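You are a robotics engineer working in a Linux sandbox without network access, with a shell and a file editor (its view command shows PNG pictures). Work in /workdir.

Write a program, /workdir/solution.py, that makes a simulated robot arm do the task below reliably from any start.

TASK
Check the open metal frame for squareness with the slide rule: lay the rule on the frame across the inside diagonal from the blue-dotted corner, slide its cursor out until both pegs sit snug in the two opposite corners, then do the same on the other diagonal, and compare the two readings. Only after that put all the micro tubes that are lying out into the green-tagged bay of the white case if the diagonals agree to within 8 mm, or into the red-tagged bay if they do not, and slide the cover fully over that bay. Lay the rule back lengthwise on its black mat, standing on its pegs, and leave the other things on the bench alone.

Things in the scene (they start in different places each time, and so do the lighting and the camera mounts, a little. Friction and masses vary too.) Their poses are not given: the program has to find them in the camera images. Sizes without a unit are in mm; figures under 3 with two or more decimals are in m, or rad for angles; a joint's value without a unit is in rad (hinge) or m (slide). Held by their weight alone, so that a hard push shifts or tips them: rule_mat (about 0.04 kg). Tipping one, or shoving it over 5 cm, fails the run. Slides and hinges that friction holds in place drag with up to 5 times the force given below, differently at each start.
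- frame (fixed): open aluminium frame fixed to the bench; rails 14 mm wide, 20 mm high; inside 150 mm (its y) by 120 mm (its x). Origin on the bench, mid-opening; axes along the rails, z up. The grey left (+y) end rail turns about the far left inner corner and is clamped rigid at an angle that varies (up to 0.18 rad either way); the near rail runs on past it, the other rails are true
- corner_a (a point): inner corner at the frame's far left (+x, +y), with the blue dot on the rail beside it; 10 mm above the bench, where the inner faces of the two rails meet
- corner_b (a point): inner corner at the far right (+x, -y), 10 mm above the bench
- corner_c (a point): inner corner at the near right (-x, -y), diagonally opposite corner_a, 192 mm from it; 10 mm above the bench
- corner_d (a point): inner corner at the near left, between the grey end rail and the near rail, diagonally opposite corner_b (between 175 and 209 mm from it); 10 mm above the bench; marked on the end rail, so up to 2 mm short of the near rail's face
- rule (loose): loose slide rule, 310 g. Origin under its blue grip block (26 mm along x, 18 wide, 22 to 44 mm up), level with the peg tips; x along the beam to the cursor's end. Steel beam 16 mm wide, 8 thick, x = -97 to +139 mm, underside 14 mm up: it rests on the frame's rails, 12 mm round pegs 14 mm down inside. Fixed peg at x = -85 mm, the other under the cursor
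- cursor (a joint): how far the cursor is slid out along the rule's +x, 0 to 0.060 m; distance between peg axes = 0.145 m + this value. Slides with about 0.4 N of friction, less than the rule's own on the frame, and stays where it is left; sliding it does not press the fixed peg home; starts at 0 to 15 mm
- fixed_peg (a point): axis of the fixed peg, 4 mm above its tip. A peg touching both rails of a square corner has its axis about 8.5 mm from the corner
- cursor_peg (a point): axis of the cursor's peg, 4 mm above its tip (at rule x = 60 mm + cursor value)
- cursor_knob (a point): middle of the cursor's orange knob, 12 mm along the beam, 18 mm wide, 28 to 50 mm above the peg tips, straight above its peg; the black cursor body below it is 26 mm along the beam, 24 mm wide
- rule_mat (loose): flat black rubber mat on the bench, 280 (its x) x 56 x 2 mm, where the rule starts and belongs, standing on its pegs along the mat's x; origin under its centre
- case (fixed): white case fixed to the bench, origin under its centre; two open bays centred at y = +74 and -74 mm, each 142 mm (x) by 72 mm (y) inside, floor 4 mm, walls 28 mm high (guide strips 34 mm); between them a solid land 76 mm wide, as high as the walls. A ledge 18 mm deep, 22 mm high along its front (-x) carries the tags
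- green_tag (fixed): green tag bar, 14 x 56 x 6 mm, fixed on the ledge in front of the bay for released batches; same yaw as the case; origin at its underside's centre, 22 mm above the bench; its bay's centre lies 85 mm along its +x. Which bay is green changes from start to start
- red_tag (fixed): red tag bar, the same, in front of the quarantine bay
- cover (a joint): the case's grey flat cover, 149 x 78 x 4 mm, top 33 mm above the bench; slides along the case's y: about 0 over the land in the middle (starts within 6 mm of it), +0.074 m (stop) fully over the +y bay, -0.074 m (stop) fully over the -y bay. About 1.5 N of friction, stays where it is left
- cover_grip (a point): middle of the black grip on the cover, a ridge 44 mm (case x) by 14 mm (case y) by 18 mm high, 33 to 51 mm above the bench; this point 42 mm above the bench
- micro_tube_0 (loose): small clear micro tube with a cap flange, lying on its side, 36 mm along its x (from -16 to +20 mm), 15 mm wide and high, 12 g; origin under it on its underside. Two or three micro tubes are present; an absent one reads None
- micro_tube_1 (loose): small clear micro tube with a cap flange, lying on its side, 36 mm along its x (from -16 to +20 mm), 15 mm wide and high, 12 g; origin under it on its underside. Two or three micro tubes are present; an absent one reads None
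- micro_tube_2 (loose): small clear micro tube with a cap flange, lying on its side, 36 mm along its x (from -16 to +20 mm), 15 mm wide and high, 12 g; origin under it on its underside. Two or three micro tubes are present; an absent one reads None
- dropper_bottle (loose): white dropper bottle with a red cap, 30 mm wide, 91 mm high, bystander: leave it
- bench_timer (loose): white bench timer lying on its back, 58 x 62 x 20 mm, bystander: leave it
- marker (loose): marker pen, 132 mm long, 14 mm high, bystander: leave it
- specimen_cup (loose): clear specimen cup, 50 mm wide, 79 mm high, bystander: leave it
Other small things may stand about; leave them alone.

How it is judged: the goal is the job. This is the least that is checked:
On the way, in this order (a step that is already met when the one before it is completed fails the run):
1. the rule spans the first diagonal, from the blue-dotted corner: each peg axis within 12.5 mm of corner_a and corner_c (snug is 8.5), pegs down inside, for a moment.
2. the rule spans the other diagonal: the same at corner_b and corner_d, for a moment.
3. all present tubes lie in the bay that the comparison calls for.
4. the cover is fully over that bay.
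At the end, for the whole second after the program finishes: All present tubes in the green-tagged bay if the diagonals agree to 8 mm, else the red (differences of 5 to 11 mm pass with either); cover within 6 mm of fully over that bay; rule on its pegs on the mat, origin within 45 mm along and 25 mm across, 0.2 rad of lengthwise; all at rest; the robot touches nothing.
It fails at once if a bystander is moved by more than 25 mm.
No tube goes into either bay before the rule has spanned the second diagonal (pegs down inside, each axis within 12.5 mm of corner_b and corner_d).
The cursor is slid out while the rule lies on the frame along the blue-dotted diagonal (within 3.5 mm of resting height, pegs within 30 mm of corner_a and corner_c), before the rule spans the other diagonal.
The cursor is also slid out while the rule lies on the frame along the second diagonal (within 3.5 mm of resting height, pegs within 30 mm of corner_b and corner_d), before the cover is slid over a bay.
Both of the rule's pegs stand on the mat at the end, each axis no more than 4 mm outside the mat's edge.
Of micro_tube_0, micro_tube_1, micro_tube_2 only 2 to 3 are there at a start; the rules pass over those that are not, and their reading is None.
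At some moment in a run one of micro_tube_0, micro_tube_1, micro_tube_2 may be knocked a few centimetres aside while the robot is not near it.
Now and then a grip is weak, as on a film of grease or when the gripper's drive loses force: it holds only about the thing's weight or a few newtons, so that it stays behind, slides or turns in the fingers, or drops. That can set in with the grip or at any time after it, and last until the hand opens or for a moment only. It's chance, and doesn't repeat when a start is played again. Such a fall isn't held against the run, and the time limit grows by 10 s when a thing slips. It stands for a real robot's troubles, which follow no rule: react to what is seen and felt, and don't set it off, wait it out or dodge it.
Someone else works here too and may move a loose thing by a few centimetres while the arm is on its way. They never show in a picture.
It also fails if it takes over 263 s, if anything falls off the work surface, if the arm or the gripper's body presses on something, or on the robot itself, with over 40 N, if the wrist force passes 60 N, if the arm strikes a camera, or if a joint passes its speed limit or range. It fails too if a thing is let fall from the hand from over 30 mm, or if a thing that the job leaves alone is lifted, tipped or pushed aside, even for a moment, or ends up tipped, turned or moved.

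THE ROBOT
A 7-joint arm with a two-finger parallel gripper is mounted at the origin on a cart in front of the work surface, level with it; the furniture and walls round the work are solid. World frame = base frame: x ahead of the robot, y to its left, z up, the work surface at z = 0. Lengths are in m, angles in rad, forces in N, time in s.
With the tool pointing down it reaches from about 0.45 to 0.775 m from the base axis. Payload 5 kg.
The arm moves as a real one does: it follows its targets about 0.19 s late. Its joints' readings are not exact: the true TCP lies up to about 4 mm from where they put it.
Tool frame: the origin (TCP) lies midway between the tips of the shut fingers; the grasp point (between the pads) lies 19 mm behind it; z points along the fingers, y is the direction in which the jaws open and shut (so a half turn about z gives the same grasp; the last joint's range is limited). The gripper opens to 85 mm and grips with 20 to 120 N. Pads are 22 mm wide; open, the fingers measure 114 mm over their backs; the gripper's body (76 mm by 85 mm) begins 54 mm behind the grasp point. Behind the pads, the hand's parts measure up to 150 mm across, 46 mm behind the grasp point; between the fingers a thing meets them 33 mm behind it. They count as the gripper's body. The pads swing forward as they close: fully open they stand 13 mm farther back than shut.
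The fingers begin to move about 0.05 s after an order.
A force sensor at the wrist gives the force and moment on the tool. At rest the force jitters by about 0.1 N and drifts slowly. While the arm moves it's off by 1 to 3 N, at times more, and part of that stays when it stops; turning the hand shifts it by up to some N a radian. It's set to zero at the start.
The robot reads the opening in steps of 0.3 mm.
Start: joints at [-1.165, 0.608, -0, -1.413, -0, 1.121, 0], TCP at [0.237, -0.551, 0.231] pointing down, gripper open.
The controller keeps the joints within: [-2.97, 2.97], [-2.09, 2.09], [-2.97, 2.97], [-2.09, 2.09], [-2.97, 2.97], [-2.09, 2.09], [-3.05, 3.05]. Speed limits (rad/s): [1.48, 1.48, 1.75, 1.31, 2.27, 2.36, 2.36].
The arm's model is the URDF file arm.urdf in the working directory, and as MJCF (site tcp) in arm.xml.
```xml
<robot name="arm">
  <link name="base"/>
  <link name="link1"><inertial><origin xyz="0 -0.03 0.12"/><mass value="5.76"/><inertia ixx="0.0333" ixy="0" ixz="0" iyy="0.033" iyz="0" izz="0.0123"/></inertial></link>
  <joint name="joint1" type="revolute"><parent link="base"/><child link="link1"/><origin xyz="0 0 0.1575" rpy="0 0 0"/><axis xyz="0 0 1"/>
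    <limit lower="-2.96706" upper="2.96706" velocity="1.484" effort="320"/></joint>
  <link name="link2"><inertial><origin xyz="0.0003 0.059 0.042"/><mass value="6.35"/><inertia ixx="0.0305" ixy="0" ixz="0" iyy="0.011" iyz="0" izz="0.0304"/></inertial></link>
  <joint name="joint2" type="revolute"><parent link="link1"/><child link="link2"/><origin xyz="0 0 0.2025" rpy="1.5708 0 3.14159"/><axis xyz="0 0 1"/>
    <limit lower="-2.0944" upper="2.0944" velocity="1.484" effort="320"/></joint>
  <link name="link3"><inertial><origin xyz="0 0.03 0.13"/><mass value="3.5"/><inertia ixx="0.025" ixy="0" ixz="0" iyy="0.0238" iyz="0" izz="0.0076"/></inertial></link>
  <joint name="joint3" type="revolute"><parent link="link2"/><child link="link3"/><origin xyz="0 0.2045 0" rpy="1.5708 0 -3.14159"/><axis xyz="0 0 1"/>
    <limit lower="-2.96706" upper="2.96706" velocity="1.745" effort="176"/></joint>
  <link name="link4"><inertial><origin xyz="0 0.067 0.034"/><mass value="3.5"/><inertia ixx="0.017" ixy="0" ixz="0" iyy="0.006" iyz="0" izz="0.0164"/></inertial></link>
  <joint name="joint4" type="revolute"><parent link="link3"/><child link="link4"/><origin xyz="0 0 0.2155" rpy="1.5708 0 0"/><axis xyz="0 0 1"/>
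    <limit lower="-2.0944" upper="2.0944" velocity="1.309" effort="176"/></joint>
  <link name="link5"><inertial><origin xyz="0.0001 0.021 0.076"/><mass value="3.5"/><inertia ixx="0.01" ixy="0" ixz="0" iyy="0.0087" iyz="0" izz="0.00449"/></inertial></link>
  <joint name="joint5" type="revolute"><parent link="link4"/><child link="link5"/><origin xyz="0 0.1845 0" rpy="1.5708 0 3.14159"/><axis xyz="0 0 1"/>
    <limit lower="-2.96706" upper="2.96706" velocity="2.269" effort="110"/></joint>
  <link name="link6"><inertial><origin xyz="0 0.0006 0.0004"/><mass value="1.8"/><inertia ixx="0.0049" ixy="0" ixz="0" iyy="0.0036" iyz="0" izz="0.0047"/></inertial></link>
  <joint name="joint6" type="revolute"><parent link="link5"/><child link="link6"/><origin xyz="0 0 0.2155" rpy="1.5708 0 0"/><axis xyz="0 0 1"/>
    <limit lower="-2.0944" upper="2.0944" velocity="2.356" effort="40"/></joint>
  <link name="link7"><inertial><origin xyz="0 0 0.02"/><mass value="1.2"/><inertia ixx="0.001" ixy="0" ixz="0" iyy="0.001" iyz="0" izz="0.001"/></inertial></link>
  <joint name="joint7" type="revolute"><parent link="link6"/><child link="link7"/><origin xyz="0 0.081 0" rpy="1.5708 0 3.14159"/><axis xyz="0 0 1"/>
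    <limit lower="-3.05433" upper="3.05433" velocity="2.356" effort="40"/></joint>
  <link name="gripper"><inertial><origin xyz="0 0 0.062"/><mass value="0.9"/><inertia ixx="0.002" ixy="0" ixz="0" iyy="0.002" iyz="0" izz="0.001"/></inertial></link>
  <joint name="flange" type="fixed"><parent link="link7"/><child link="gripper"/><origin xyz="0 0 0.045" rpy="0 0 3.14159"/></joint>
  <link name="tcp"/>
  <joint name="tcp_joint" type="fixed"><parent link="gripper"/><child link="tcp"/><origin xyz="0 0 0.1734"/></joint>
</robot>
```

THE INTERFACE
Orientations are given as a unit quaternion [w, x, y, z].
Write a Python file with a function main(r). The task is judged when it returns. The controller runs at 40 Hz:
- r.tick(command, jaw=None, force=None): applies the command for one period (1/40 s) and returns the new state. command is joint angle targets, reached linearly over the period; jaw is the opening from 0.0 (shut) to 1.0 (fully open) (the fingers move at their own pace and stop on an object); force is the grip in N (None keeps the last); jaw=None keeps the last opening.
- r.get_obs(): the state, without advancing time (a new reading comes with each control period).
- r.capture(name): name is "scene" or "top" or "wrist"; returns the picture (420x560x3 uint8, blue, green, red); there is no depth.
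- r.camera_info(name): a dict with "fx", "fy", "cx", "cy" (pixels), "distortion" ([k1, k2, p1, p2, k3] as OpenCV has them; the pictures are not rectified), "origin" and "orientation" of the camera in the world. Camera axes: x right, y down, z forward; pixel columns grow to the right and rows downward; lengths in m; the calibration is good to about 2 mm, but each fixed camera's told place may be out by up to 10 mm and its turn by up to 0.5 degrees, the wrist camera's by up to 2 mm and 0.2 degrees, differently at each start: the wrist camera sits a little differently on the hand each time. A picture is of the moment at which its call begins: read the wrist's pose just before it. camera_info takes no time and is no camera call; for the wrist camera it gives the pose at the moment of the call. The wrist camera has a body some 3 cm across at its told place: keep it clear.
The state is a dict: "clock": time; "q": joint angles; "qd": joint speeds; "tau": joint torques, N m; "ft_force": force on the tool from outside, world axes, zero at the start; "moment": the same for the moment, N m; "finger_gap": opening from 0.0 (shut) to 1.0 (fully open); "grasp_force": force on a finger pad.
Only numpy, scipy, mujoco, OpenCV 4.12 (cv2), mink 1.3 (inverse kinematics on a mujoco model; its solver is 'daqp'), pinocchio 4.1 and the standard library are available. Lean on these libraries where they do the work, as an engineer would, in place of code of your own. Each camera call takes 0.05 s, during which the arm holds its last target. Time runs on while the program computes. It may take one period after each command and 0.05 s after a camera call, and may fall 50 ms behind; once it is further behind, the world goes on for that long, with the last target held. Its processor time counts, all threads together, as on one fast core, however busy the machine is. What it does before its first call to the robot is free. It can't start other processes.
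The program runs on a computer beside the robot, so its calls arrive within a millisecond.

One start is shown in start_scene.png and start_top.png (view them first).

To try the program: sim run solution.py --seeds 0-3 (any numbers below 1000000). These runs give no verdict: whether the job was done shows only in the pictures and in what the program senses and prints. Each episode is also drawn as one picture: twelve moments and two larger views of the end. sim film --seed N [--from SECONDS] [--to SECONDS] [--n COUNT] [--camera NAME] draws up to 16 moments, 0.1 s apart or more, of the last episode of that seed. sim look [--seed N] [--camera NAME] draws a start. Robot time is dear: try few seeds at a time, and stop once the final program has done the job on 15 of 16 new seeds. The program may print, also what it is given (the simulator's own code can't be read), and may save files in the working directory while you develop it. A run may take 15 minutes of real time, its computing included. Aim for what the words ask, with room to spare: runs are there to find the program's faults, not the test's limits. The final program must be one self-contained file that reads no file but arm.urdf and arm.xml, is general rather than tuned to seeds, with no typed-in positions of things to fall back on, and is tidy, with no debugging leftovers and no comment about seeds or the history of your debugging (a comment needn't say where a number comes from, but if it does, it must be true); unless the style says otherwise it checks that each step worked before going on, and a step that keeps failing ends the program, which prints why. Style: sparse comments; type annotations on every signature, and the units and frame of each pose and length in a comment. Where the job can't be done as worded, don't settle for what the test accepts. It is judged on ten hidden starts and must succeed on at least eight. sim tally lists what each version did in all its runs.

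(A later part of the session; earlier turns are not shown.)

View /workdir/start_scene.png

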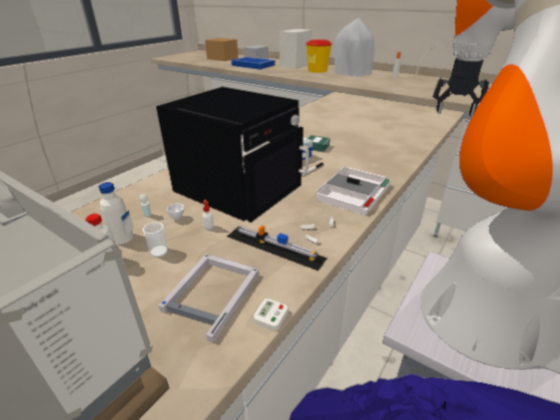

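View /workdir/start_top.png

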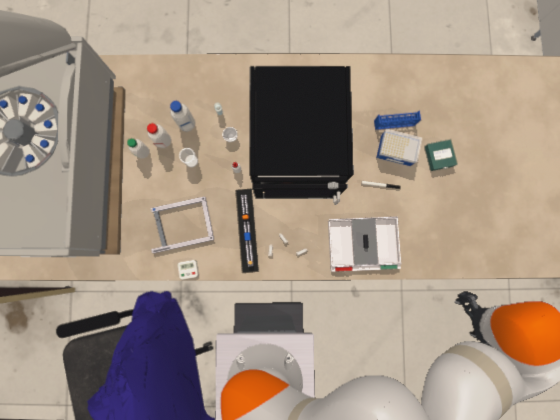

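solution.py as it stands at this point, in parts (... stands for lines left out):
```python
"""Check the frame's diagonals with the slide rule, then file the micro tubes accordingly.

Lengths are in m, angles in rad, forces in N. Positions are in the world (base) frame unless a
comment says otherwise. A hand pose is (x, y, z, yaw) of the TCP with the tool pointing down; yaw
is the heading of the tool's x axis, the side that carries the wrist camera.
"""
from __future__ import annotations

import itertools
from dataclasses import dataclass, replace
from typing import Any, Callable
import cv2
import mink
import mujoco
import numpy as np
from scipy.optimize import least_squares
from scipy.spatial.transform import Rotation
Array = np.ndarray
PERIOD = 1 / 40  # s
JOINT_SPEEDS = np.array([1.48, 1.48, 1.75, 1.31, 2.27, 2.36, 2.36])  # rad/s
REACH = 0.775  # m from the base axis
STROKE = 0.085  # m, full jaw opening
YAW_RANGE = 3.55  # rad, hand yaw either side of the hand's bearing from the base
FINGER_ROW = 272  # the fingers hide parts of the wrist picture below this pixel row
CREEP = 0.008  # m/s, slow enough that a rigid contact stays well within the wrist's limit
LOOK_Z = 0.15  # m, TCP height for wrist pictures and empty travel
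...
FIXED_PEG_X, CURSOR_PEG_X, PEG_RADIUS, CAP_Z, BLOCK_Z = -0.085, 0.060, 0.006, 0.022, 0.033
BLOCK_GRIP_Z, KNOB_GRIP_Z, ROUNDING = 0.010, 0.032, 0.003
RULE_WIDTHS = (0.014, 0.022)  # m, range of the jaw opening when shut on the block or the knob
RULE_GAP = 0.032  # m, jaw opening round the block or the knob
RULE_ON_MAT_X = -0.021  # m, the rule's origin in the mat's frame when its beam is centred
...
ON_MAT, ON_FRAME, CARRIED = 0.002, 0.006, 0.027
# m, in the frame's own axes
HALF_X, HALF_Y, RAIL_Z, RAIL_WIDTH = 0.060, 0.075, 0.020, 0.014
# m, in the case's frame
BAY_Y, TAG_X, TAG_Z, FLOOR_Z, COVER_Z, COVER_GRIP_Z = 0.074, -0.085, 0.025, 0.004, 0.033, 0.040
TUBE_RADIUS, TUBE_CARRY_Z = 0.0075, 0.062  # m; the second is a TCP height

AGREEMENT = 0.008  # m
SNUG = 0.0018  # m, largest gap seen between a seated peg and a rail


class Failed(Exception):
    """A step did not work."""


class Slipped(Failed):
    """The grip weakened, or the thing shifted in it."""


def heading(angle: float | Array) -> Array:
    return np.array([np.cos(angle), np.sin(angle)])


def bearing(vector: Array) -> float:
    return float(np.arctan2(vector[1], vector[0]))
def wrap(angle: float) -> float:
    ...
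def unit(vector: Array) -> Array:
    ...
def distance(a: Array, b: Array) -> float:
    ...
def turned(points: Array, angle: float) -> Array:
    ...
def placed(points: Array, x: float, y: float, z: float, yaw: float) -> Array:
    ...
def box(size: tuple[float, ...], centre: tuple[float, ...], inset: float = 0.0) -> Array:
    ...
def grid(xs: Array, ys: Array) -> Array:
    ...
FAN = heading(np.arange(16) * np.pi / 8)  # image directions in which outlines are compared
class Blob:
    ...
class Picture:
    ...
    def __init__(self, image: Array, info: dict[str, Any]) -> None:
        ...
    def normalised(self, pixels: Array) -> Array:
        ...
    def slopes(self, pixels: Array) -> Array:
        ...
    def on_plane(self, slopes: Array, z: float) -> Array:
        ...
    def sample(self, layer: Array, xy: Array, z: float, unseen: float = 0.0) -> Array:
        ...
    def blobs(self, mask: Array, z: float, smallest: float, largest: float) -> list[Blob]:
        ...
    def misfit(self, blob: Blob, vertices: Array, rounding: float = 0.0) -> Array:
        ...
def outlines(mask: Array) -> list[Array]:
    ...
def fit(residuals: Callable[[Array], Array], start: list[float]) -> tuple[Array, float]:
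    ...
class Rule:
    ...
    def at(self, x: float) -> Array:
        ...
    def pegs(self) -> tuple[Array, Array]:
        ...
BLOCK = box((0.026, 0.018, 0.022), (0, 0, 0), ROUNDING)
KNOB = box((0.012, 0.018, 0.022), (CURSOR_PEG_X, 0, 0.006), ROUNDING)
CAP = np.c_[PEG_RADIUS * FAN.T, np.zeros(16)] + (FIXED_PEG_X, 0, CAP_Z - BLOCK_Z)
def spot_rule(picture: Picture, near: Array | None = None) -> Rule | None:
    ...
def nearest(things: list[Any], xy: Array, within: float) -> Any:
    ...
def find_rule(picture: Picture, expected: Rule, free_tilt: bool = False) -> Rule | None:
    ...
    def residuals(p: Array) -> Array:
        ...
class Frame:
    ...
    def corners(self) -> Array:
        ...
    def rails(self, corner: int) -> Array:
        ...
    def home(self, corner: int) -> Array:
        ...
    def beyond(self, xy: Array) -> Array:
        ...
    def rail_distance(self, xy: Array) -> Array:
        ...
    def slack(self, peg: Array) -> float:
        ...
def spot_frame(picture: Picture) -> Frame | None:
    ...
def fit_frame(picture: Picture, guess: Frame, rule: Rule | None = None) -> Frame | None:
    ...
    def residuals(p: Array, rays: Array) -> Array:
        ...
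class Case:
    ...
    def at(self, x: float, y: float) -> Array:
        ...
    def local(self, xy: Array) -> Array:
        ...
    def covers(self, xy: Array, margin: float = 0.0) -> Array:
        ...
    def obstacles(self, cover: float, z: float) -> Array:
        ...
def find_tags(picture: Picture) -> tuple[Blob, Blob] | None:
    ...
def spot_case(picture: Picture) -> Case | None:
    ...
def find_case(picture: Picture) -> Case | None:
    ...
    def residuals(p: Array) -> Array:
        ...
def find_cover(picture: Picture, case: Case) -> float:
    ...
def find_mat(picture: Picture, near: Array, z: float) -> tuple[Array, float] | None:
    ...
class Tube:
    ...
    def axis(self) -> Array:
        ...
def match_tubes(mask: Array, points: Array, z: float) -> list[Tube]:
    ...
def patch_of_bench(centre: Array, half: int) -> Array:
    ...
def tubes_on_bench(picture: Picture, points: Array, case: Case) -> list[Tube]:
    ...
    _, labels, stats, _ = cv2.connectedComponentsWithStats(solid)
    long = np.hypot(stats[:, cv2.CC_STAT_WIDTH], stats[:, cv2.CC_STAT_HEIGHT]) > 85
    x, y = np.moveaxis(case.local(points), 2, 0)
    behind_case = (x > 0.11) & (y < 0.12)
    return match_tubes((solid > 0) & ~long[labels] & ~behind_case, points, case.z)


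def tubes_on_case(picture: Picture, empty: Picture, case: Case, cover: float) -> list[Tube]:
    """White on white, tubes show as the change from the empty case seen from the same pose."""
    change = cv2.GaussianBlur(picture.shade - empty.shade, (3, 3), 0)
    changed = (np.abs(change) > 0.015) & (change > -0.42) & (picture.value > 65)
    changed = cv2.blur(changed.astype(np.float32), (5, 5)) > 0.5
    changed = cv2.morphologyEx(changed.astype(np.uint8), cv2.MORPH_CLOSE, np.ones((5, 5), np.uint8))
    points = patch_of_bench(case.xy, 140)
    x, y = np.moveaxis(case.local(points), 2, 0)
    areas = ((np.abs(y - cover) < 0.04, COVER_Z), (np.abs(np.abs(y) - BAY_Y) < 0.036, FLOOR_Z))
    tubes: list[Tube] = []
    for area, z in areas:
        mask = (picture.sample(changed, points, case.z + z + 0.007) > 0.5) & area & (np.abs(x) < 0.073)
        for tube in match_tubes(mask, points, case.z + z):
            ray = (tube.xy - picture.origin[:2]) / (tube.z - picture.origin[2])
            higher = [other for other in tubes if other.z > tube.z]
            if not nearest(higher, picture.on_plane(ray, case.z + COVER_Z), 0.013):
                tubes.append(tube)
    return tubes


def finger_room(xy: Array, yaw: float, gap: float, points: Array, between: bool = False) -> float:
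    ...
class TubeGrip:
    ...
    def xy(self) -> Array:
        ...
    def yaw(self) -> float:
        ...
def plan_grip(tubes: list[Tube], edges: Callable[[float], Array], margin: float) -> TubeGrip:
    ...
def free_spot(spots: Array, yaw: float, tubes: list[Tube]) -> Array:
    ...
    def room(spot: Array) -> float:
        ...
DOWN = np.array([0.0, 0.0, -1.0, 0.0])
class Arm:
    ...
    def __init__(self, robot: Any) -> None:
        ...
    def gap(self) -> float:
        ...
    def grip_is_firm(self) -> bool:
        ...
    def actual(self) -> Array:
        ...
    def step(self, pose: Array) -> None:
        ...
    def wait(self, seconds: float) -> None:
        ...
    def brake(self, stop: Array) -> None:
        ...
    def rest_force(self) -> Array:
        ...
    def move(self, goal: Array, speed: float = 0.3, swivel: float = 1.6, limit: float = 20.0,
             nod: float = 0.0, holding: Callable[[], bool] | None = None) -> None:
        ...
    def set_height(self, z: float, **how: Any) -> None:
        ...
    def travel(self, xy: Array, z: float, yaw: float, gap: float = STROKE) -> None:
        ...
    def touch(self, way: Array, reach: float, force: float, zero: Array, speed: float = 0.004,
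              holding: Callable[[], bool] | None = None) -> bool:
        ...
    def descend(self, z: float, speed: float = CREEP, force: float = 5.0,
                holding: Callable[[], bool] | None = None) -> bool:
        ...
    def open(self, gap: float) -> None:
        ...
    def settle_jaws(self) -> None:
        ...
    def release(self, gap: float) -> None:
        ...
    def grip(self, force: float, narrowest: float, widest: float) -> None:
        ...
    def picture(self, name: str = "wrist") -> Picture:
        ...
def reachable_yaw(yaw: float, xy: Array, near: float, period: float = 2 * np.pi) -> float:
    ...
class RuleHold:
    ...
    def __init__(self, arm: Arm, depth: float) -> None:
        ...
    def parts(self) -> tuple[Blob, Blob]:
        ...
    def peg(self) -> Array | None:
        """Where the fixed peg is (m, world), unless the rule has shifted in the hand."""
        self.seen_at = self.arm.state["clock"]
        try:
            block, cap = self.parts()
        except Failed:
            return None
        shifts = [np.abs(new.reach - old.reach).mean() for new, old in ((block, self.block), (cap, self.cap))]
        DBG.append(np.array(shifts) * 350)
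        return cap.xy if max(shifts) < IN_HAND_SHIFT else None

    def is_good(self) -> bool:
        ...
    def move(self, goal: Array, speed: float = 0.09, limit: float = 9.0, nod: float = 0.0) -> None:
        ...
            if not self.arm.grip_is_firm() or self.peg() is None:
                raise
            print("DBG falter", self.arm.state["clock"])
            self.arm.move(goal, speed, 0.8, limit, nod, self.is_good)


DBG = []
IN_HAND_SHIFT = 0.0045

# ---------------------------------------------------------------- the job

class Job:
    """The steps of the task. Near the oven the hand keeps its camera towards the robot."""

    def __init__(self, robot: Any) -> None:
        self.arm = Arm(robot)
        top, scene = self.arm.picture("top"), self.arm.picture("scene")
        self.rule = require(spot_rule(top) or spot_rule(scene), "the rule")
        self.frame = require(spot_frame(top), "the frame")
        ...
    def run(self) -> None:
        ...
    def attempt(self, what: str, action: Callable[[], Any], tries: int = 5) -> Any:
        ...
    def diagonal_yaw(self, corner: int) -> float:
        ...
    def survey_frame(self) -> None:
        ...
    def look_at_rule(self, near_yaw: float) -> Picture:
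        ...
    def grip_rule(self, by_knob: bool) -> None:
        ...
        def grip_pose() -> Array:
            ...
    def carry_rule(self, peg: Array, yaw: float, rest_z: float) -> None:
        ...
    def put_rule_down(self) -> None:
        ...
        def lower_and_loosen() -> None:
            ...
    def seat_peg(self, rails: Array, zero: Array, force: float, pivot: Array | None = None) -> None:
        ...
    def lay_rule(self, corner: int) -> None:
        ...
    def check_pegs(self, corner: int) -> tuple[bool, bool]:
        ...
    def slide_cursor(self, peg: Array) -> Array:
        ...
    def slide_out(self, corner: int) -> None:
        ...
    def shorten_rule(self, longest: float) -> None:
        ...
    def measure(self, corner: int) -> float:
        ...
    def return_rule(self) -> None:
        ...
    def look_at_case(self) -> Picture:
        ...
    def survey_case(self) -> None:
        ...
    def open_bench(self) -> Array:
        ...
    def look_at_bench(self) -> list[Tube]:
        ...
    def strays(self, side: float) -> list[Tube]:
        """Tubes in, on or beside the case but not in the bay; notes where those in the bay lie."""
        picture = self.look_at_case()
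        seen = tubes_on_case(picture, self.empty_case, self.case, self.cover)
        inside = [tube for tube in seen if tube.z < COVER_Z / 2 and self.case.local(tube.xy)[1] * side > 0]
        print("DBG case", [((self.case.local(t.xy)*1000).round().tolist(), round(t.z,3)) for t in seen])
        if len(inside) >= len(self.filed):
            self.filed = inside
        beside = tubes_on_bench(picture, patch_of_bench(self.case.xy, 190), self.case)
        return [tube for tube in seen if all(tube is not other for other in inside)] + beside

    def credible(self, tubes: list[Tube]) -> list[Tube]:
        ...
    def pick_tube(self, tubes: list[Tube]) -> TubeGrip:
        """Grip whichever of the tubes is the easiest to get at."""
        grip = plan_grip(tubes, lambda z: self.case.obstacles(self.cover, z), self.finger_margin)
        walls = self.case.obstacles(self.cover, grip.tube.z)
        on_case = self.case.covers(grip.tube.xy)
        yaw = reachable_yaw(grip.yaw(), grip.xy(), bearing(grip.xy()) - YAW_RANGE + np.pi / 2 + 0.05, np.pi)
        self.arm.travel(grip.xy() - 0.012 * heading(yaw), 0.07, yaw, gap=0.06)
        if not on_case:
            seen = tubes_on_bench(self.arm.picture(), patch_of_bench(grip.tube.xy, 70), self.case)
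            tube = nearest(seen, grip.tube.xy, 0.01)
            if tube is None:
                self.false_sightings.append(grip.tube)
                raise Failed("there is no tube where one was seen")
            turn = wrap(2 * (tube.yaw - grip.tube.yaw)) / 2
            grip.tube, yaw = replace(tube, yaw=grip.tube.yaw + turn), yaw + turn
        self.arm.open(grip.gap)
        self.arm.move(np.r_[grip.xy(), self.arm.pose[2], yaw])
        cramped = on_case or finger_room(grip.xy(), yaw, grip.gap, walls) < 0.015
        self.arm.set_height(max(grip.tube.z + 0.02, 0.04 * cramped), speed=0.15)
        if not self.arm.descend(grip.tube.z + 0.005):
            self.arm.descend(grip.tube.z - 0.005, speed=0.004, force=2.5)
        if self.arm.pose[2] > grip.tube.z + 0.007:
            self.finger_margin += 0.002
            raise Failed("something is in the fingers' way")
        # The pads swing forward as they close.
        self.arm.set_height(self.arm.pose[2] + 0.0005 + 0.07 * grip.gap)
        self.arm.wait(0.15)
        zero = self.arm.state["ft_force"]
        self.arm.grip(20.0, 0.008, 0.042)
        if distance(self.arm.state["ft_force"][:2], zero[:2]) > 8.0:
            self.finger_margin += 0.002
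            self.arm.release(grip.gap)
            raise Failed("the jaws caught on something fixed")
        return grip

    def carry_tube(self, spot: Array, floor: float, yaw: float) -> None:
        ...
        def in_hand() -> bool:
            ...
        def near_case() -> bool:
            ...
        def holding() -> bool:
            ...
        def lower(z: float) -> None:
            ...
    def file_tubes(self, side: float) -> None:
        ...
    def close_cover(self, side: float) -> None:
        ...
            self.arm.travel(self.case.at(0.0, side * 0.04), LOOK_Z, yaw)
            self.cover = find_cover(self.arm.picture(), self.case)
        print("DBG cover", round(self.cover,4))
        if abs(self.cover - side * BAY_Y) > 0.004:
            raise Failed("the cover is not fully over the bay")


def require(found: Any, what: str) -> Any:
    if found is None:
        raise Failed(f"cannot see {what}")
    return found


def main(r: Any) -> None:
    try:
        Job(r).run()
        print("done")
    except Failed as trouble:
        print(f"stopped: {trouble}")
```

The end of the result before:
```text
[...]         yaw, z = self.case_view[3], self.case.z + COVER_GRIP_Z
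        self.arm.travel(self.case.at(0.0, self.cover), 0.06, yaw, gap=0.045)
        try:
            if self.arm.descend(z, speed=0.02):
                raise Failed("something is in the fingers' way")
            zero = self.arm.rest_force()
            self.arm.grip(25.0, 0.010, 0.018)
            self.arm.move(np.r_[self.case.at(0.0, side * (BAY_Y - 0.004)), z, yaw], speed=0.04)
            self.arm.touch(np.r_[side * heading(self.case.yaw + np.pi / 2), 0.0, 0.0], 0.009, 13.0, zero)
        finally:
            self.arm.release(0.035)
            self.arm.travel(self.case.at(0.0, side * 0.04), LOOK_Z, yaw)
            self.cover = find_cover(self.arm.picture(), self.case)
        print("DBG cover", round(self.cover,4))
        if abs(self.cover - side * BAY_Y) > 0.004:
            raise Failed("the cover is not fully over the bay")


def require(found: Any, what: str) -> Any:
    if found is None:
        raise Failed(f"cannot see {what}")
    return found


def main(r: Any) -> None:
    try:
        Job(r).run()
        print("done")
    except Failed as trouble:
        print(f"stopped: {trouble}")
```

```bash
cd /workdir && sed -n 850,895p solution.py; cat dev/edlib.py dev/h.py dev/hb.py dev/inj.py dev/t12.py; sim tally | tail -30
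```

```text
        self.rule = require(find_rule(self.arm.picture(), self.rule), "the rule")
        goal = grip_pose()
        if distance(goal[:2], aim[:2]) > 0.012:
            raise Failed("the rule has been moved")
        self.arm.open(RULE_GAP)
        self.arm.move(np.r_[goal[:2], self.rule.z + 0.057, goal[3]], nod=self.rule.pitch)
        stages = [(goal[2], 0.03)]
        if not by_knob and self.frame.rail_distance(goal[:2]) < 0.032:
            stages = [(max(goal[2], self.frame.z + RAIL_Z + 0.005), 0.03), (goal[2], CREEP)]
        if any(self.arm.descend(z, speed) for z, speed in stages):
            if self.arm.pose[2] > goal[2] + 0.015:
                raise Failed("something is in the fingers' way")
            self.arm.set_height(self.arm.pose[2] + 0.003, nod=self.arm.nod)
            self.arm.wait(0.2)
        self.arm.grip(40.0 if by_knob else 80.0, *RULE_WIDTHS)

    def carry_rule(self, peg: Array, yaw: float, rest_z: float) -> None:
        """Pick the rule up and lower it until it rests: fixed peg at peg, heading yaw, tips near rest_z."""
        self.grip_rule(by_knob=False)
        start = self.arm.pose
        depth = start[2] - self.rule.z
        z = self.frame.z + CARRIED + depth + 0.03 * abs(self.rule.pitch)
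        origin = peg - FIXED_PEG_X * heading(yaw)
        goal = np.r_[origin, z, reachable_yaw(yaw + np.pi, origin, start[3])]
        try:
            hold = RuleHold(self.arm, depth)
            hold.move(np.r_[start[:2], z, start[3]], speed=0.05, limit=30.0, nod=self.arm.nod)
            if abs(self.arm.nod) > 0.005:
                hold.move(self.arm.pose)
            # The long beam swings round over the frame only, away from the oven.
            for end in (start, goal):
                if abs(goal[3] - start[3]) > 0.3 and distance(end[:2], self.frame.xy) > 0.04:
                    hold.move(np.r_[self.frame.xy, z, end[3]])
            hold.move(goal)
            zero = self.arm.rest_force()
            hold.move(goal + np.r_[peg - require(hold.peg(), "the rule where it was gripped"), 0.0, 0.0])
            landed = (self.arm.touch(DOWN, z - rest_z - depth - 0.003, 4.5, zero, speed=0.018)
                      or self.arm.touch(DOWN, 0.009, 3.0, zero))
            if not landed or self.arm.pose[2] > rest_z + depth + 0.008:
                raise Failed("the rule did not come down where it should")
        except Failed:
            self.put_rule_down()
            raise
        finally:
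            print("DBG hold", np.max(DBG, axis=0).round(2) if DBG else None, round(self.rule.pitch,3), round(self.rule.roll,3)); DBG.clear()
        self.rule = Rule(origin, rest_z, yaw, self.rule.cursor)
s=open('solution.py').read()
def rep(a,b):
    global s
    assert s.count(a)>=1,a
    s=s.replace(a,b)
def between(a,b,new):
    global s
    i=s.index(a); j=s.index(b,i); s=s[:i]+new+s[j:]
def save(): open('solution.py','w').write(s)
import sys, pickle, time, os, numpy as np, traceback, cv2
sys.path.insert(0,'/workdir')
import solution as S
class Tap:
    def __init__(s,r): s.r=r; s.log=[]; s.pics=[]; s.t=0
    def tick(s,q,j=None,f=None):
        o=s.r.tick(q,j,f); s.t=o['clock']; s.log.append((s.t,q.copy(),o['q'],o['ft_force'],o['moment'],o['finger_gap'],o['grasp_force'],j)); return o
    def get_obs(s): return s.r.get_obs()
    def camera_info(s,n): s.i=s.r.camera_info(n); return s.i
    def capture(s,n):
        im=s.r.capture(n); w=sys._getframe(2).f_code.co_name
        if w!='parts' or s.t-s.pics[-1][0]>2.5: s.pics.append((s.t,n,im,s.i,w))
        return im
def main(r):
    t=Tap(r)
    try: S.main(t)
    except Exception: print(traceback.format_exc())
    finally: dump(t)
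def dump(t):
    key='%05d'%(int(t.pics[0][3]['origin'][0]*1e7)%100000)
    print('log',key)
    for k in range(0,len(t.pics),40): pickle.dump((t.log if k==0 else [],t.pics[k:k+40]),open(f'/workdir/dev/log_{key}_{k//40}.pkl','wb'))
import sys; sys.path.insert(0,'/workdir/dev')
from inj import *
def main(r):
    t=Slip(r); t.setup(20,(1.5,2.3))
    try:
        J=S.Job(t); J.survey_frame(); J.attempt('lay',lambda:(J.look_at_rule(3),J.lay_rule(0))); J.survey_case()
        J.attempt('tubes',lambda:J.file_tubes(-1),tries=7)
        print('done')
    except Exception: print(traceback.format_exc()[-300:])
    finally: dump(t)
import sys; sys.path.insert(0,'/workdir/dev')
from h import *
class Slip(Tap):
    def setup(s,force,span,every=2):
        s.force,s.span,s.every=force,span,every; s.n=0; s.on=False; s.at=None; s.o=s.r.get_obs()
        s.rng=np.random.default_rng(int(s.r.camera_info('top')['origin'][0]*1e7))
    def tick(s,q,j=None,f=None):
        if j==0 and f==s.force and not s.on and s.o['grasp_force']>10:
            s.on=True; s.n+=1; s.gap=s.o['finger_gap']; s.gf=s.o['grasp_force']
            if s.t>getattr(s,"last",-99)+(32 if s.force==80 else 28):
                s.last=s.t
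                s.at=s.t+s.rng.uniform(*s.span); s.dur=s.rng.choice([.15,99]) if s.force==80 else .25; s.hide=s.force==80 and s.rng.random()<.5
                print(f'INJ at {s.at:.1f} (+{s.at-s.t:.1f}) dur {s.dur} hide {s.hide}')
        if j>0: s.on=False; s.at=None
        slip=s.at is not None and s.at<s.t<s.at+s.dur
        s.o=o=super().tick(q,s.gap+(.022 if s.force==80 else .04) if slip else j,f)
        if s.at is not None and s.hide: o=dict(o,grasp_force=s.gf)
        return o
import sys,glob,pickle; sys.path[:0]=['.','dev']; from solution import *; from ld import *
v=[]
for d,k in sorted({(f.rsplit('/',1)[0],f.split('_')[1]) for f in glob.glob('dev/log_*_0.pkl')+glob.glob('dev/old/log_*_0.pkl')}):
  pics=sum((pickle.load(open(f,'rb'))[1] for f in sorted(glob.glob(f'{d}/log_{k}_*'))),[])
  C=[Picture(p[2],p[3]) for p in pics if p[4]=='look_at_case']
  if len(C)<2: continue
  E=C[0]; c=find_case(E); cv=find_cover(E,c)
  for P in (C[1],C[min(3,len(C)-1)]):
    pts=c.xy+turned(grid(np.arange(-90,85)*.001,np.arange(-120,120)*.001),c.yaw)
    im=cv2.cvtColor(cv2.resize(P.sample(P.value,pts,.011).astype('uint8'),None,fx=2,fy=2),8)
    T=tubes_on_case(P,E,c,cv)
    px=lambda xy:tuple(((c.local(xy)*1000+[90,120])*2)[::-1].astype(int).tolist())
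    for t in T: a=t.axis(); cv2.line(im,px(a[0]),px(a[-1]),(0,0,255) if t.z<.02 else (255,0,0),2)
    for t in T:
        import time; t0=time.time(); g=plan_grip([t],lambda z:c.obstacles(cv,z),.002); 
        if time.time()-t0>.1: print('slow',time.time()-t0)
        for s in (-1,1):
            q=[g.xy()+turned(np.array([x,s*y]),g.yaw()) for x,y in [(-.011,g.gap/2),(.011,g.gap/2),(.011,g.gap/2+.014),(-.011,g.gap/2+.014)]]
            cv2.polylines(im,[np.array([px(p) for p in q])],True,(0,200,0))
    v.append(im)
while len(v)%4: v.append(v[0]*0)
cv2.imwrite('pics/m.png',np.vstack([np.hstack(v[i:i+4]) for i in range(0,len(v),4)]))
version 1, dev/p0.py: 1 runs, on seeds 0; peak wrist force 0 N, highest fall 0 mm, largest shift of a thing to be left alone 0 mm
version 2, dev/p1.py: 6 runs, on seeds 0-5; peak wrist force 1 N, highest fall 0 mm, largest shift of a thing to be left alone 0 mm
version 3, dev/h.py: 16 runs, on seeds 0-11; peak wrist force 66 N, highest fall 6 mm, largest shift of a thing to be left alone 0 mm
version 4, dev/h.py: 4 runs, on seeds 8-11; peak wrist force 25 N, highest fall 2 mm, largest shift of a thing to be left alone 0 mm
version 5, dev/ha.py: 6 runs, on seeds 20-23; peak wrist force 44 N, highest fall 11 mm, largest shift of a thing to be left alone 0 mm
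version 6, dev/hb.py: 8 runs, on seeds 24-27; peak wrist force 58 N, highest fall 31 mm, largest shift of a thing to be left alone 0 mm
version 7, dev/ha.py: 4 runs, on seeds 20,23,28-29; peak wrist force 22 N, highest fall 16 mm, largest shift of a thing to be left alone 0 mm
version 8, dev/hb.py: 4 runs, on seeds 24,26-27,30; peak wrist force 63 N, highest fall 29 mm, largest shift of a thing to be left alone 0 mm
version 9, dev/hb.py: 5 runs, on seeds 24,26-27,30; peak wrist force 61 N, highest fall 36 mm, largest shift of a thing to be left alone 0 mm
version 10, dev/ha.py: 2 runs, on seeds 20,31; peak wrist force 28 N, highest fall 11 mm, largest shift of a thing to be left alone 0 mm
version 11, dev/h.py: 8 runs, on seeds 40-47; peak wrist force 28 N, highest fall 1 mm, largest shift of a thing to be left alone 0 mm
The program as it stands hasn't run.
```

```bash
cd /workdir && cp solution.py dev/solution_v12.py && cat > dev/ed13.py <<'EOF'
import sys,re; sys.path.insert(0,'dev')
import edlib as E
from edlib import rep,between,save
rep('''def tubes_on_case(picture: Picture, empty: Picture, case: Case, cover: float) -> list[Tube]:
    """White on white, tubes show as the change from the empty case seen from the same pose."""
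''','''def tubes_on_case(picture: Picture, empty: Picture, case: Case) -> list[Tube]:
    """White on white, tubes show as the change from the empty case seen from the same pose."""
    cover, cover_before = find_cover(picture, case), find_cover(empty, case)
''')
rep("(change > -0.42) & (picture.value > 65)","(change > -0.42) & (np.minimum(picture.value, empty.value) > 65)")
rep('''& area & (np.abs(x) < 0.073)
''','''& area & (np.abs(x) < 0.073)
        if abs(cover - cover_before) > 0.002:  # the strips swept by the cover's edges have changed too
            rays = (points - picture.origin[:2]) / (case.z + z + 0.007 - picture.origin[2])
            aside = case.local(picture.on_plane(rays, case.z + COVER_Z))[..., 1] - (cover + cover_before) / 2
            mask &= np.abs(np.abs(aside) - 0.039) > abs(cover - cover_before) / 2 + 0.002
''')
rep('''        seen = tubes_on_case(picture, self.empty_case, self.case, self.cover)
''','''        self.cover = find_cover(picture, self.case)
        seen = tubes_on_case(picture, self.empty_case, self.case)
''')
rep('''        self.arm.grip(20.0, 0.008, 0.042)
''','''        self.arm.grip(20.0, -1.0, 0.042)
        if self.arm.gap < 0.008:
            self.false_sightings += [grip.tube] if on_case else []
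            raise Failed("the jaws closed on nothing")
''')
# tidy
E.s=re.sub(r'\n *print\("DBG (falter|trim|mat|case|tubes|cover)[^\n]*','',E.s)
E.s=re.sub(r'\n *print\("DBG", corner[^\n]*','',E.s)
E.s=re.sub(r'\n        finally:\n *print\("DBG hold[^\n]*','',E.s)
rep("        DBG.append(np.array(shifts) * 350)\n","")
rep('''DBG = []
IN_HAND_SHIFT = 0.0045

''','')
rep('''SNUG = 0.0018  # m, largest gap seen between a seated peg and a rail
''','''SNUG = 0.0018  # m, largest gap between a peg and a rail that counts as seated
IN_HAND_SHIFT = 0.0045  # normalised image coordinates, largest shift of a rule that counts as still held
''')
req='''def require(found: Any, what: str) -> Any:
    if found is None:
        raise Failed(f"cannot see {what}")
    return found


'''
rep(req,'')
rep("def heading(",req+"def heading(")
save()
EOF
python dev/ed13.py && grep -n DBG solution.py; sed -i 's/tubes_on_case(P,E,c,cv)/tubes_on_case(P,E,c)/' dev/t12.py; ls dev/log_*_0.pkl | wc -l; ls -t dev/log_*_0.pkl | head -12; python - <<'EOF'
import sys,glob,pickle; sys.path[:0]=['.','dev']
import solution as S, solution_v12 as O, numpy as np
for d,k in sorted({(f.rsplit('/',1)[0],f.split('_')[1]) for f in glob.glob('dev/log_*_0.pkl')+glob.glob('dev/old/log_*_0.pkl')}):
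  pics=sum((pickle.load(open(f,'rb'))[1] for f in sorted(glob.glob(f'{d}/log_{k}_*'))),[])
  C=[S.Picture(p[2],p[3]) for p in pics if p[4]=='look_at_case']
  if len(C)<2: continue
  E=C[0]; c=S.find_case(E); cv=S.find_cover(E,c)
  print(k,round(cv*1000,1),[(round(S.find_cover(P,c)*1000,1),len(O.tubes_on_case(P,E,c,cv)),len(S.tubes_on_case(P,E,c))) for P in C[1:]])
EOF
```

```text
9
dev/log_23484_0.pkl
dev/log_58710_0.pkl
dev/log_89685_0.pkl
dev/log_29094_0.pkl
dev/log_46354_0.pkl
dev/log_30589_0.pkl
dev/log_90411_0.pkl
dev/log_86476_0.pkl
dev/log_22401_0.pkl
22401 6.5 [(6.5, 1, 1), (6.5, 3, 3), (6.5, 3, 3), (6.5, 3, 3), (4.0, 4, 2), (4.0, 5, 3), (4.0, 5, 3), (4.0, 5, 3), (4.0, 5, 3), (4.0, 5, 3), (4.0, 5, 3), (4.0, 5, 3)]
23484 1.5 [(1.5, 2, 2)]
29094 3.0 [(3.0, 2, 2)]
30589 5.0 [(5.0, 1, 1), (5.0, 3, 3)]
46354 -0.5 [(-0.5, 3, 3)]
58710 4.0 [(4.0, 2, 2), (4.0, 3, 3)]
86476 -1.5 [(-1.5, 2, 2)]
89685 -1.5 [(-1.5, 2, 2)]
90411 3.5 [(3.5, 3, 3)]
08542 0.5 [(0.5, 0, 0), (0.5, 1, 1), (0.5, 2, 2)]
56023 0.0 [(0.0, 1, 1), (0.0, 3, 3), (0.0, 3, 3), (0.0, 3, 3)]
62488 -2.5 [(-2.5, 0, 0), (-2.5, 4, 4), (-2.5, 4, 4)]
94073 -3.0 [(-3.0, 1, 1), (-3.0, 2, 2), (-3.0, 1, 1), (-3.0, 2, 2)]
```

```bash
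cd /workdir && cat > dev/ed14.py <<'EOF'
import sys,re; sys.path.insert(0,'dev')
from edlib import rep,between,save
rep('''        self.arm.grip(20.0, -1.0, 0.042)
        if self.arm.gap < 0.008:
            self.false_sightings += [grip.tube] if on_case else []
            raise Failed("the jaws closed on nothing")
''','''        try:
            self.arm.grip(20.0, 0.008, 0.042)
        except Failed:
            if on_case:
                self.false_sightings.append(grip.tube)
            raise
''')
rep('''# ---------------------------------------------------------------- the job

class Job:''','''# ---------------------------------------------------------------- the job


class Job:''')
rep('''Lengths are in m, angles in rad, forces in N. Positions are in the world (base) frame unless a
comment says otherwise.''','''Lengths are in m, angles in rad, forces in N. Positions are in the world (base) frame unless a
comment says otherwise.''')
save()
EOF
python dev/ed14.py; awk 'length>120{print FILENAME": "FNR": "length}' solution.py; python -m pyflakes solution.py 2>&1 | head; python - <<'EOF'
import ast,re
src=open('/workdir/solution.py').read(); t=ast.parse(src)
for n in ast.walk(t):
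    if isinstance(n,ast.FunctionDef):
        if n.returns is None: print('ret',n.name)
        for a in n.args.args+n.args.kwonlyargs+([n.args.kwarg] if n.args.kwarg else []):
            if a.annotation is None and a.arg!='self': print('arg',n.name,a.arg)
names=set()
for n in ast.walk(t):
    if isinstance(n,(ast.FunctionDef,ast.ClassDef)): names.add(n.name)
    if isinstance(n,ast.Name) and isinstance(n.ctx,ast.Store): names.add(n.id)
    if isinstance(n,ast.Attribute) and isinstance(n.ctx,ast.Store): names.add(n.attr)
    if isinstance(n,ast.alias): names.add(n.asname or n.name)
print([x for x in names if len(re.findall(r'\b'+x+r'\b',src))<2])
EOF
grep -n "#" solution.py | cut -c1-150; grep -n "print(" solution.py
```

```bash
cd /workdir && sim run solution.py --seeds 200-203 2>&1 | tail -60
```

```text
['main', 'annotations']
22:PERIOD = 1 / 40  # s
23:JOINT_SPEEDS = np.array([1.48, 1.48, 1.75, 1.31, 2.27, 2.36, 2.36])  # rad/s
24:REACH = 0.775  # m from the base axis
25:STROKE = 0.085  # m, full jaw opening
26:YAW_RANGE = 3.55  # rad, hand yaw either side of the hand's bearing from the base
27:FINGER_ROW = 272  # the fingers hide parts of the wrist picture below this pixel row
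28:CREEP = 0.008  # m/s, slow enough that a rigid contact stays well within the wrist's limit
29:LOOK_Z = 0.15  # m, TCP height for wrist pictures and empty travel
31:# m, in the rule's frame
34:RULE_WIDTHS = (0.014, 0.022)  # m, range of the jaw opening when shut on the block or the knob
35:RULE_GAP = 0.032  # m, jaw opening round the block or the knob
36:RULE_ON_MAT_X = -0.021  # m, the rule's origin in the mat's frame when its beam is centred
37:# m, height of the peg tips above the bench
39:# m, in the frame's own axes
41:# m, in the case's frame
43:TUBE_RADIUS, TUBE_CARRY_Z = 0.0075, 0.062  # m; the second is a TCP height
45:AGREEMENT = 0.008  # m
46:SNUG = 0.0018  # m, largest gap between a peg and a rail that counts as seated
47:IN_HAND_SHIFT = 0.0045  # normalised image coordinates, largest shift of a rule that counts as still held
103:# ---------------------------------------------------------------- seeing
105:FAN = heading(np.arange(16) * np.pi / 8)  # image directions in which outlines are compared
110:    xy: Array  # m, world, on the plane it was sought in
111:    reach: Array  # extent along FAN, normalised image coordinates
127:        # The tan bench, the least blue of the large surfaces, sets the white balance.
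131:        # Blue against green still holds where the red channel is overexposed.
168:            # The outline runs through the middles of the edge pixels, and so leaves half of each out.
196:    xy: Array  # m, world, the rule's origin
197:    z: float  # m, world, its peg tips
198:    yaw: float  # rad, world
199:    cursor: float  # m, how far it is slid out
200:    pitch: float = 0.0  # rad, cursor end down
201:    roll: float = 0.0  # rad, about the beam
210:# m, in the rule's axes, from the middle of its block
255:    xy: Array  # m, world, middle of the opening
256:    z: float  # m, world, the bench under it
257:    yaw: float  # rad, world
258:    skew: float  # rad, turn of the end rail
329:    xy: Array  # m, world
330:    z: float  # m, world, the bench under it
331:    yaw: float  # rad, world
332:    green_side: float  # sign of the green bay's y in the case's frame
414:    xy: Array  # m, world, middle of its length
415:    z: float  # m, world, what it lies on
416:    yaw: float  # rad, world, either way along it
489:        if abs(cover - cover_before) > 0.002:  # the strips swept by the cover's edges have changed too
512:    offset: Array  # m, from the tube's middle, along and across it
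513:    slant: float  # rad, of the pads to the tube
514:    gap: float  # m, jaw opening
555:# ---------------------------------------------------------------- moving
574:        self.nod = 0.0  # rad, tilt about the jaws' axis, camera side up
576:        self.camera_trim = np.zeros(2)  # m, along and to the left of the hand's heading
595:        # Close to the base the hand leans, since the elbow cannot fold any further.
602:        # Swinging the elbow out extends the last joint's range.
726:        self.depth = depth  # m, from the TCP down to the peg tips
762:# ---------------------------------------------------------------- the job
774:        self.mat_xy, self.mat_yaw = self.rule.at(-RULE_ON_MAT_X), self.rule.yaw  # m and rad, world
776:        self.cover = 0.0  # m, along the case's y
777:        self.case_view = np.zeros(4)  # hand pose from which the empty case was seen
782:        self.finger_margin = 0.002  # m
807:    # The frame and the rule. Corners are numbered a = 0, b = 1, c = 2, d = 3.
886:            # The long beam swings round over the frame only, away from the oven.
913:        # A peg on a rail's edge would topple the rule, and a rail beside the block would bar the fingers.
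1019:    # The case and the tubes.
1079:        # The pads swing forward as they close.
1141:            if self.arm.gap > 0.02:  # held by its ends: lay it on the open bench for a better grip
789:        print(f"the rule reads {first * 1000:.1f} and {second * 1000:.1f} mm: {'green' if square else 'red'} bay")
801:                print(f"at {self.arm.state['clock']:.0f} s, trying to {what}: {trouble}")
1173:        print("done")
1175:        print(f"stopped: {trouble}")
```

```text
seed 200: ran (162.28 s, 0.08 s of it while the program computed)
  peaks (forces smoothed over 0.04 s; joint_speed as a share of its limit): {'wrist_N': 14.97, 'joint_speed': 0.69}
  printed:
    the rule reads 175.0 and 179.4 mm: green bay
    done
seed 201: ran (199.76 s, 0.26 s of it while the program computed)
  peaks (forces smoothed over 0.04 s; joint_speed as a share of its limit): {'wrist_N': 16.68, 'joint_speed': 0.69}; upsets: ['micro_tube_1 knocked at 14.9 s']
  printed:
    at 56 s, trying to measure the other diagonal: the grip slipped
    the rule reads 175.0 and 173.2 mm: green bay
    at 176 s, trying to put the rule back: the grip slipped
    done
seed 202: ran (155.69 s, 0.07 s of it while the program computed)
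  peaks (forces smoothed over 0.04 s; joint_speed as a share of its limit): {'wrist_N': 21.77, 'joint_speed': 0.69}; upsets: ['micro_tube_0 knocked at 31.5 s']
  printed:
    the rule reads 174.1 and 164.1 mm: red bay
    done
seed 203: ran (210.97 s, 0.19 s of it while the program computed)
  peaks (forces smoothed over 0.04 s; joint_speed as a share of its limit): {'wrist_N': 23.02, 'joint_speed': 0.69}; upsets: ['micro_tube_0 was moved 23 mm at 11.8 s', 'micro_tube_2 knocked at 24.2 s']
  printed:
    at 15 s, trying to measure the blue-dotted diagonal: the grip slipped
    at 43 s, trying to measure the blue-dotted diagonal: the grip slipped
    the rule reads 175.0 and 177.0 mm: green bay
    done
seed 200 drawn, picture: /workdir/pics/film_68_200.png
seed 201 drawn, picture: /workdir/pics/film_68_201.png
seed 202 drawn, picture: /workdir/pics/film_68_202.png
seed 203 drawn, picture: /workdir/pics/film_68_203.png
4 run
```

```bash
cd /workdir && grep -h -i "upsets" /tmp/bash_jobs.*/*/stdout | grep -i -E "slip|weak|grip" | sort -u | head; cat > dev/hc.py <<'EOF'
import sys; sys.path.insert(0,'/workdir/dev')
from h import *
def peg(self):
    self.seen_at = self.arm.state["clock"]
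    try: block, cap = self.parts()
    except S.Failed as e:
        print('  parts',round(self.seen_at,1),e); return None
    sh=[np.abs(n.reach-o.reach).mean() for n,o in ((block,self.block),(cap,self.cap))]
    if max(sh)>.003: print('  shift',round(self.seen_at,1),(np.array(sh)*350).round(2),round(self.arm.state['grasp_force']))
    return cap.xy if max(sh)<S.IN_HAND_SHIFT else None
S.RuleHold.peg=peg
class T2(Tap):
    def capture(s,n):
        im=s.r.capture(n); s.pics.append((s.t,n,im,s.i,sys._getframe(2).f_code.co_name)); return im
def main(r):
    t=T2(r)
    try:
        J=S.Job(t); J.survey_frame(); J.attempt('a',lambda:J.measure(0))
    except Exception: print(traceback.format_exc())
    finally: dump(t)
EOF
sim run dev/hc.py --seeds 203 2>&1 | tail -30
```

View /workdir/pics/film_68_203.png

```text
seed 203: ran (57.68 s)
  peaks (forces smoothed over 0.04 s; joint_speed as a share of its limit): {'wrist_N': 13.64, 'joint_speed': 0.68}; upsets: ['micro_tube_0 was moved 23 mm at 11.8 s', 'micro_tube_2 knocked at 22.2 s']
  printed:
      shift 13.8 [1.19 0.2 ] 78
      shift 14.5 [1.38 0.23] 78
      shift 14.9 [1.71 0.28] 78
      shift 15.4 [1.39 0.29] 78
      shift 15.8 [1.58 0.29] 78
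    at 21 s, trying to a: the grip slipped
      shift 28.8 [1.19 0.15] 78
      shift 29.2 [1.21 0.15] 78
      shift 29.6 [1.22 0.15] 78
      shift 29.9 [1.19 0.15] 78
      shift 30.3 [1.22 0.09] 78
      shift 30.7 [1.22 0.09] 78
      shift 31.1 [1.27 0.23] 78
      shift 31.4 [1.68 0.11] 78
      shift 31.9 [1.2  0.09] 78
      shift 32.3 [1.26 0.03] 78
      shift 32.7 [1.18 0.1 ] 78
      shift 33.1 [1.18 0.06] 78
      shift 33.5 [1.16 0.12] 78
      shift 33.8 [1.16 0.12] 78
      shift 34.2 [1.22 0.12] 78
      shift 34.6 [1.21 0.15] 78
      shift 35.0 [1.22 0.24] 78
      shift 35.6 [1.29 0.24] 78
    log 57873
seed 203 drawn, picture: /workdir/pics/film_69_203.png
1 run
```

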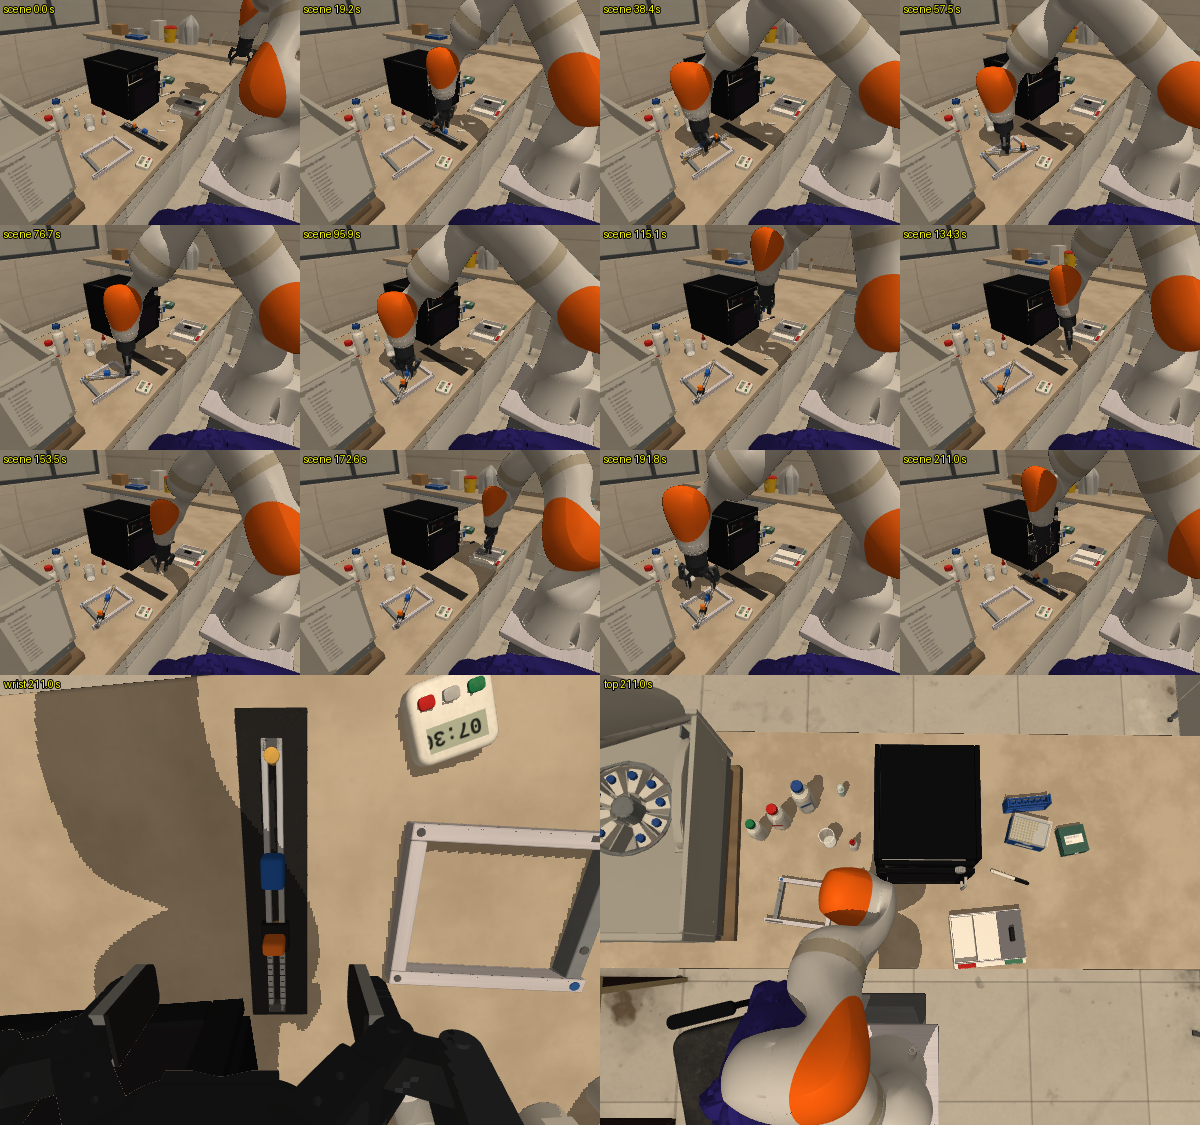

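```bash
cd /workdir && grep -h -i "upsets" /tmp/bash_jobs.*/*/stdout | sed 's/.*upsets//' | grep -v -E "^: \[('micro_tube_. (knocked|was moved)[^']*',? ?)*\]" | head -20; cat > dev/t15.py <<'EOF'
import sys,glob,pickle; sys.path[:0]=['.','dev']; from solution import *
k=sys.argv[1]
pics=sum((pickle.load(open(f,'rb'))[1] for f in sorted(glob.glob(f'dev/log_{k}_*'))),[])
P=[p for p in pics if p[4]=='parts']
print([round(p[0],1) for p in P])
v=[]
for i in map(int,sys.argv[2:]):
    p=P[i]; Q=Picture(p[2],p[3]); im=np.clip(p[2]*2.,0,255).astype('uint8'); m=im.copy(); m[Q.blue]=(0,255,0)
    v.append(cv2.resize(np.vstack([im[170:330,220:340],m[170:330,220:340]]),None,fx=2.5,fy=2.5,interpolation=0))
cv2.imwrite('pics/m.png',np.hstack(v))
EOF
python dev/t15.py 57873 0 1 4 20 22
```

View /workdir/pics/m.png

```text
[12.6, 13.0, 13.4, 13.8, 14.1, 14.5, 14.9, 15.4, 15.8, 26.9, 27.3, 27.7, 28.1, 28.4, 28.8, 29.2, 29.6, 29.9, 30.3, 30.7, 31.1, 31.4, 31.9, 32.3, 32.7, 33.1, 33.5, 33.8, 34.2, 34.6, 35.0, 35.6]
```

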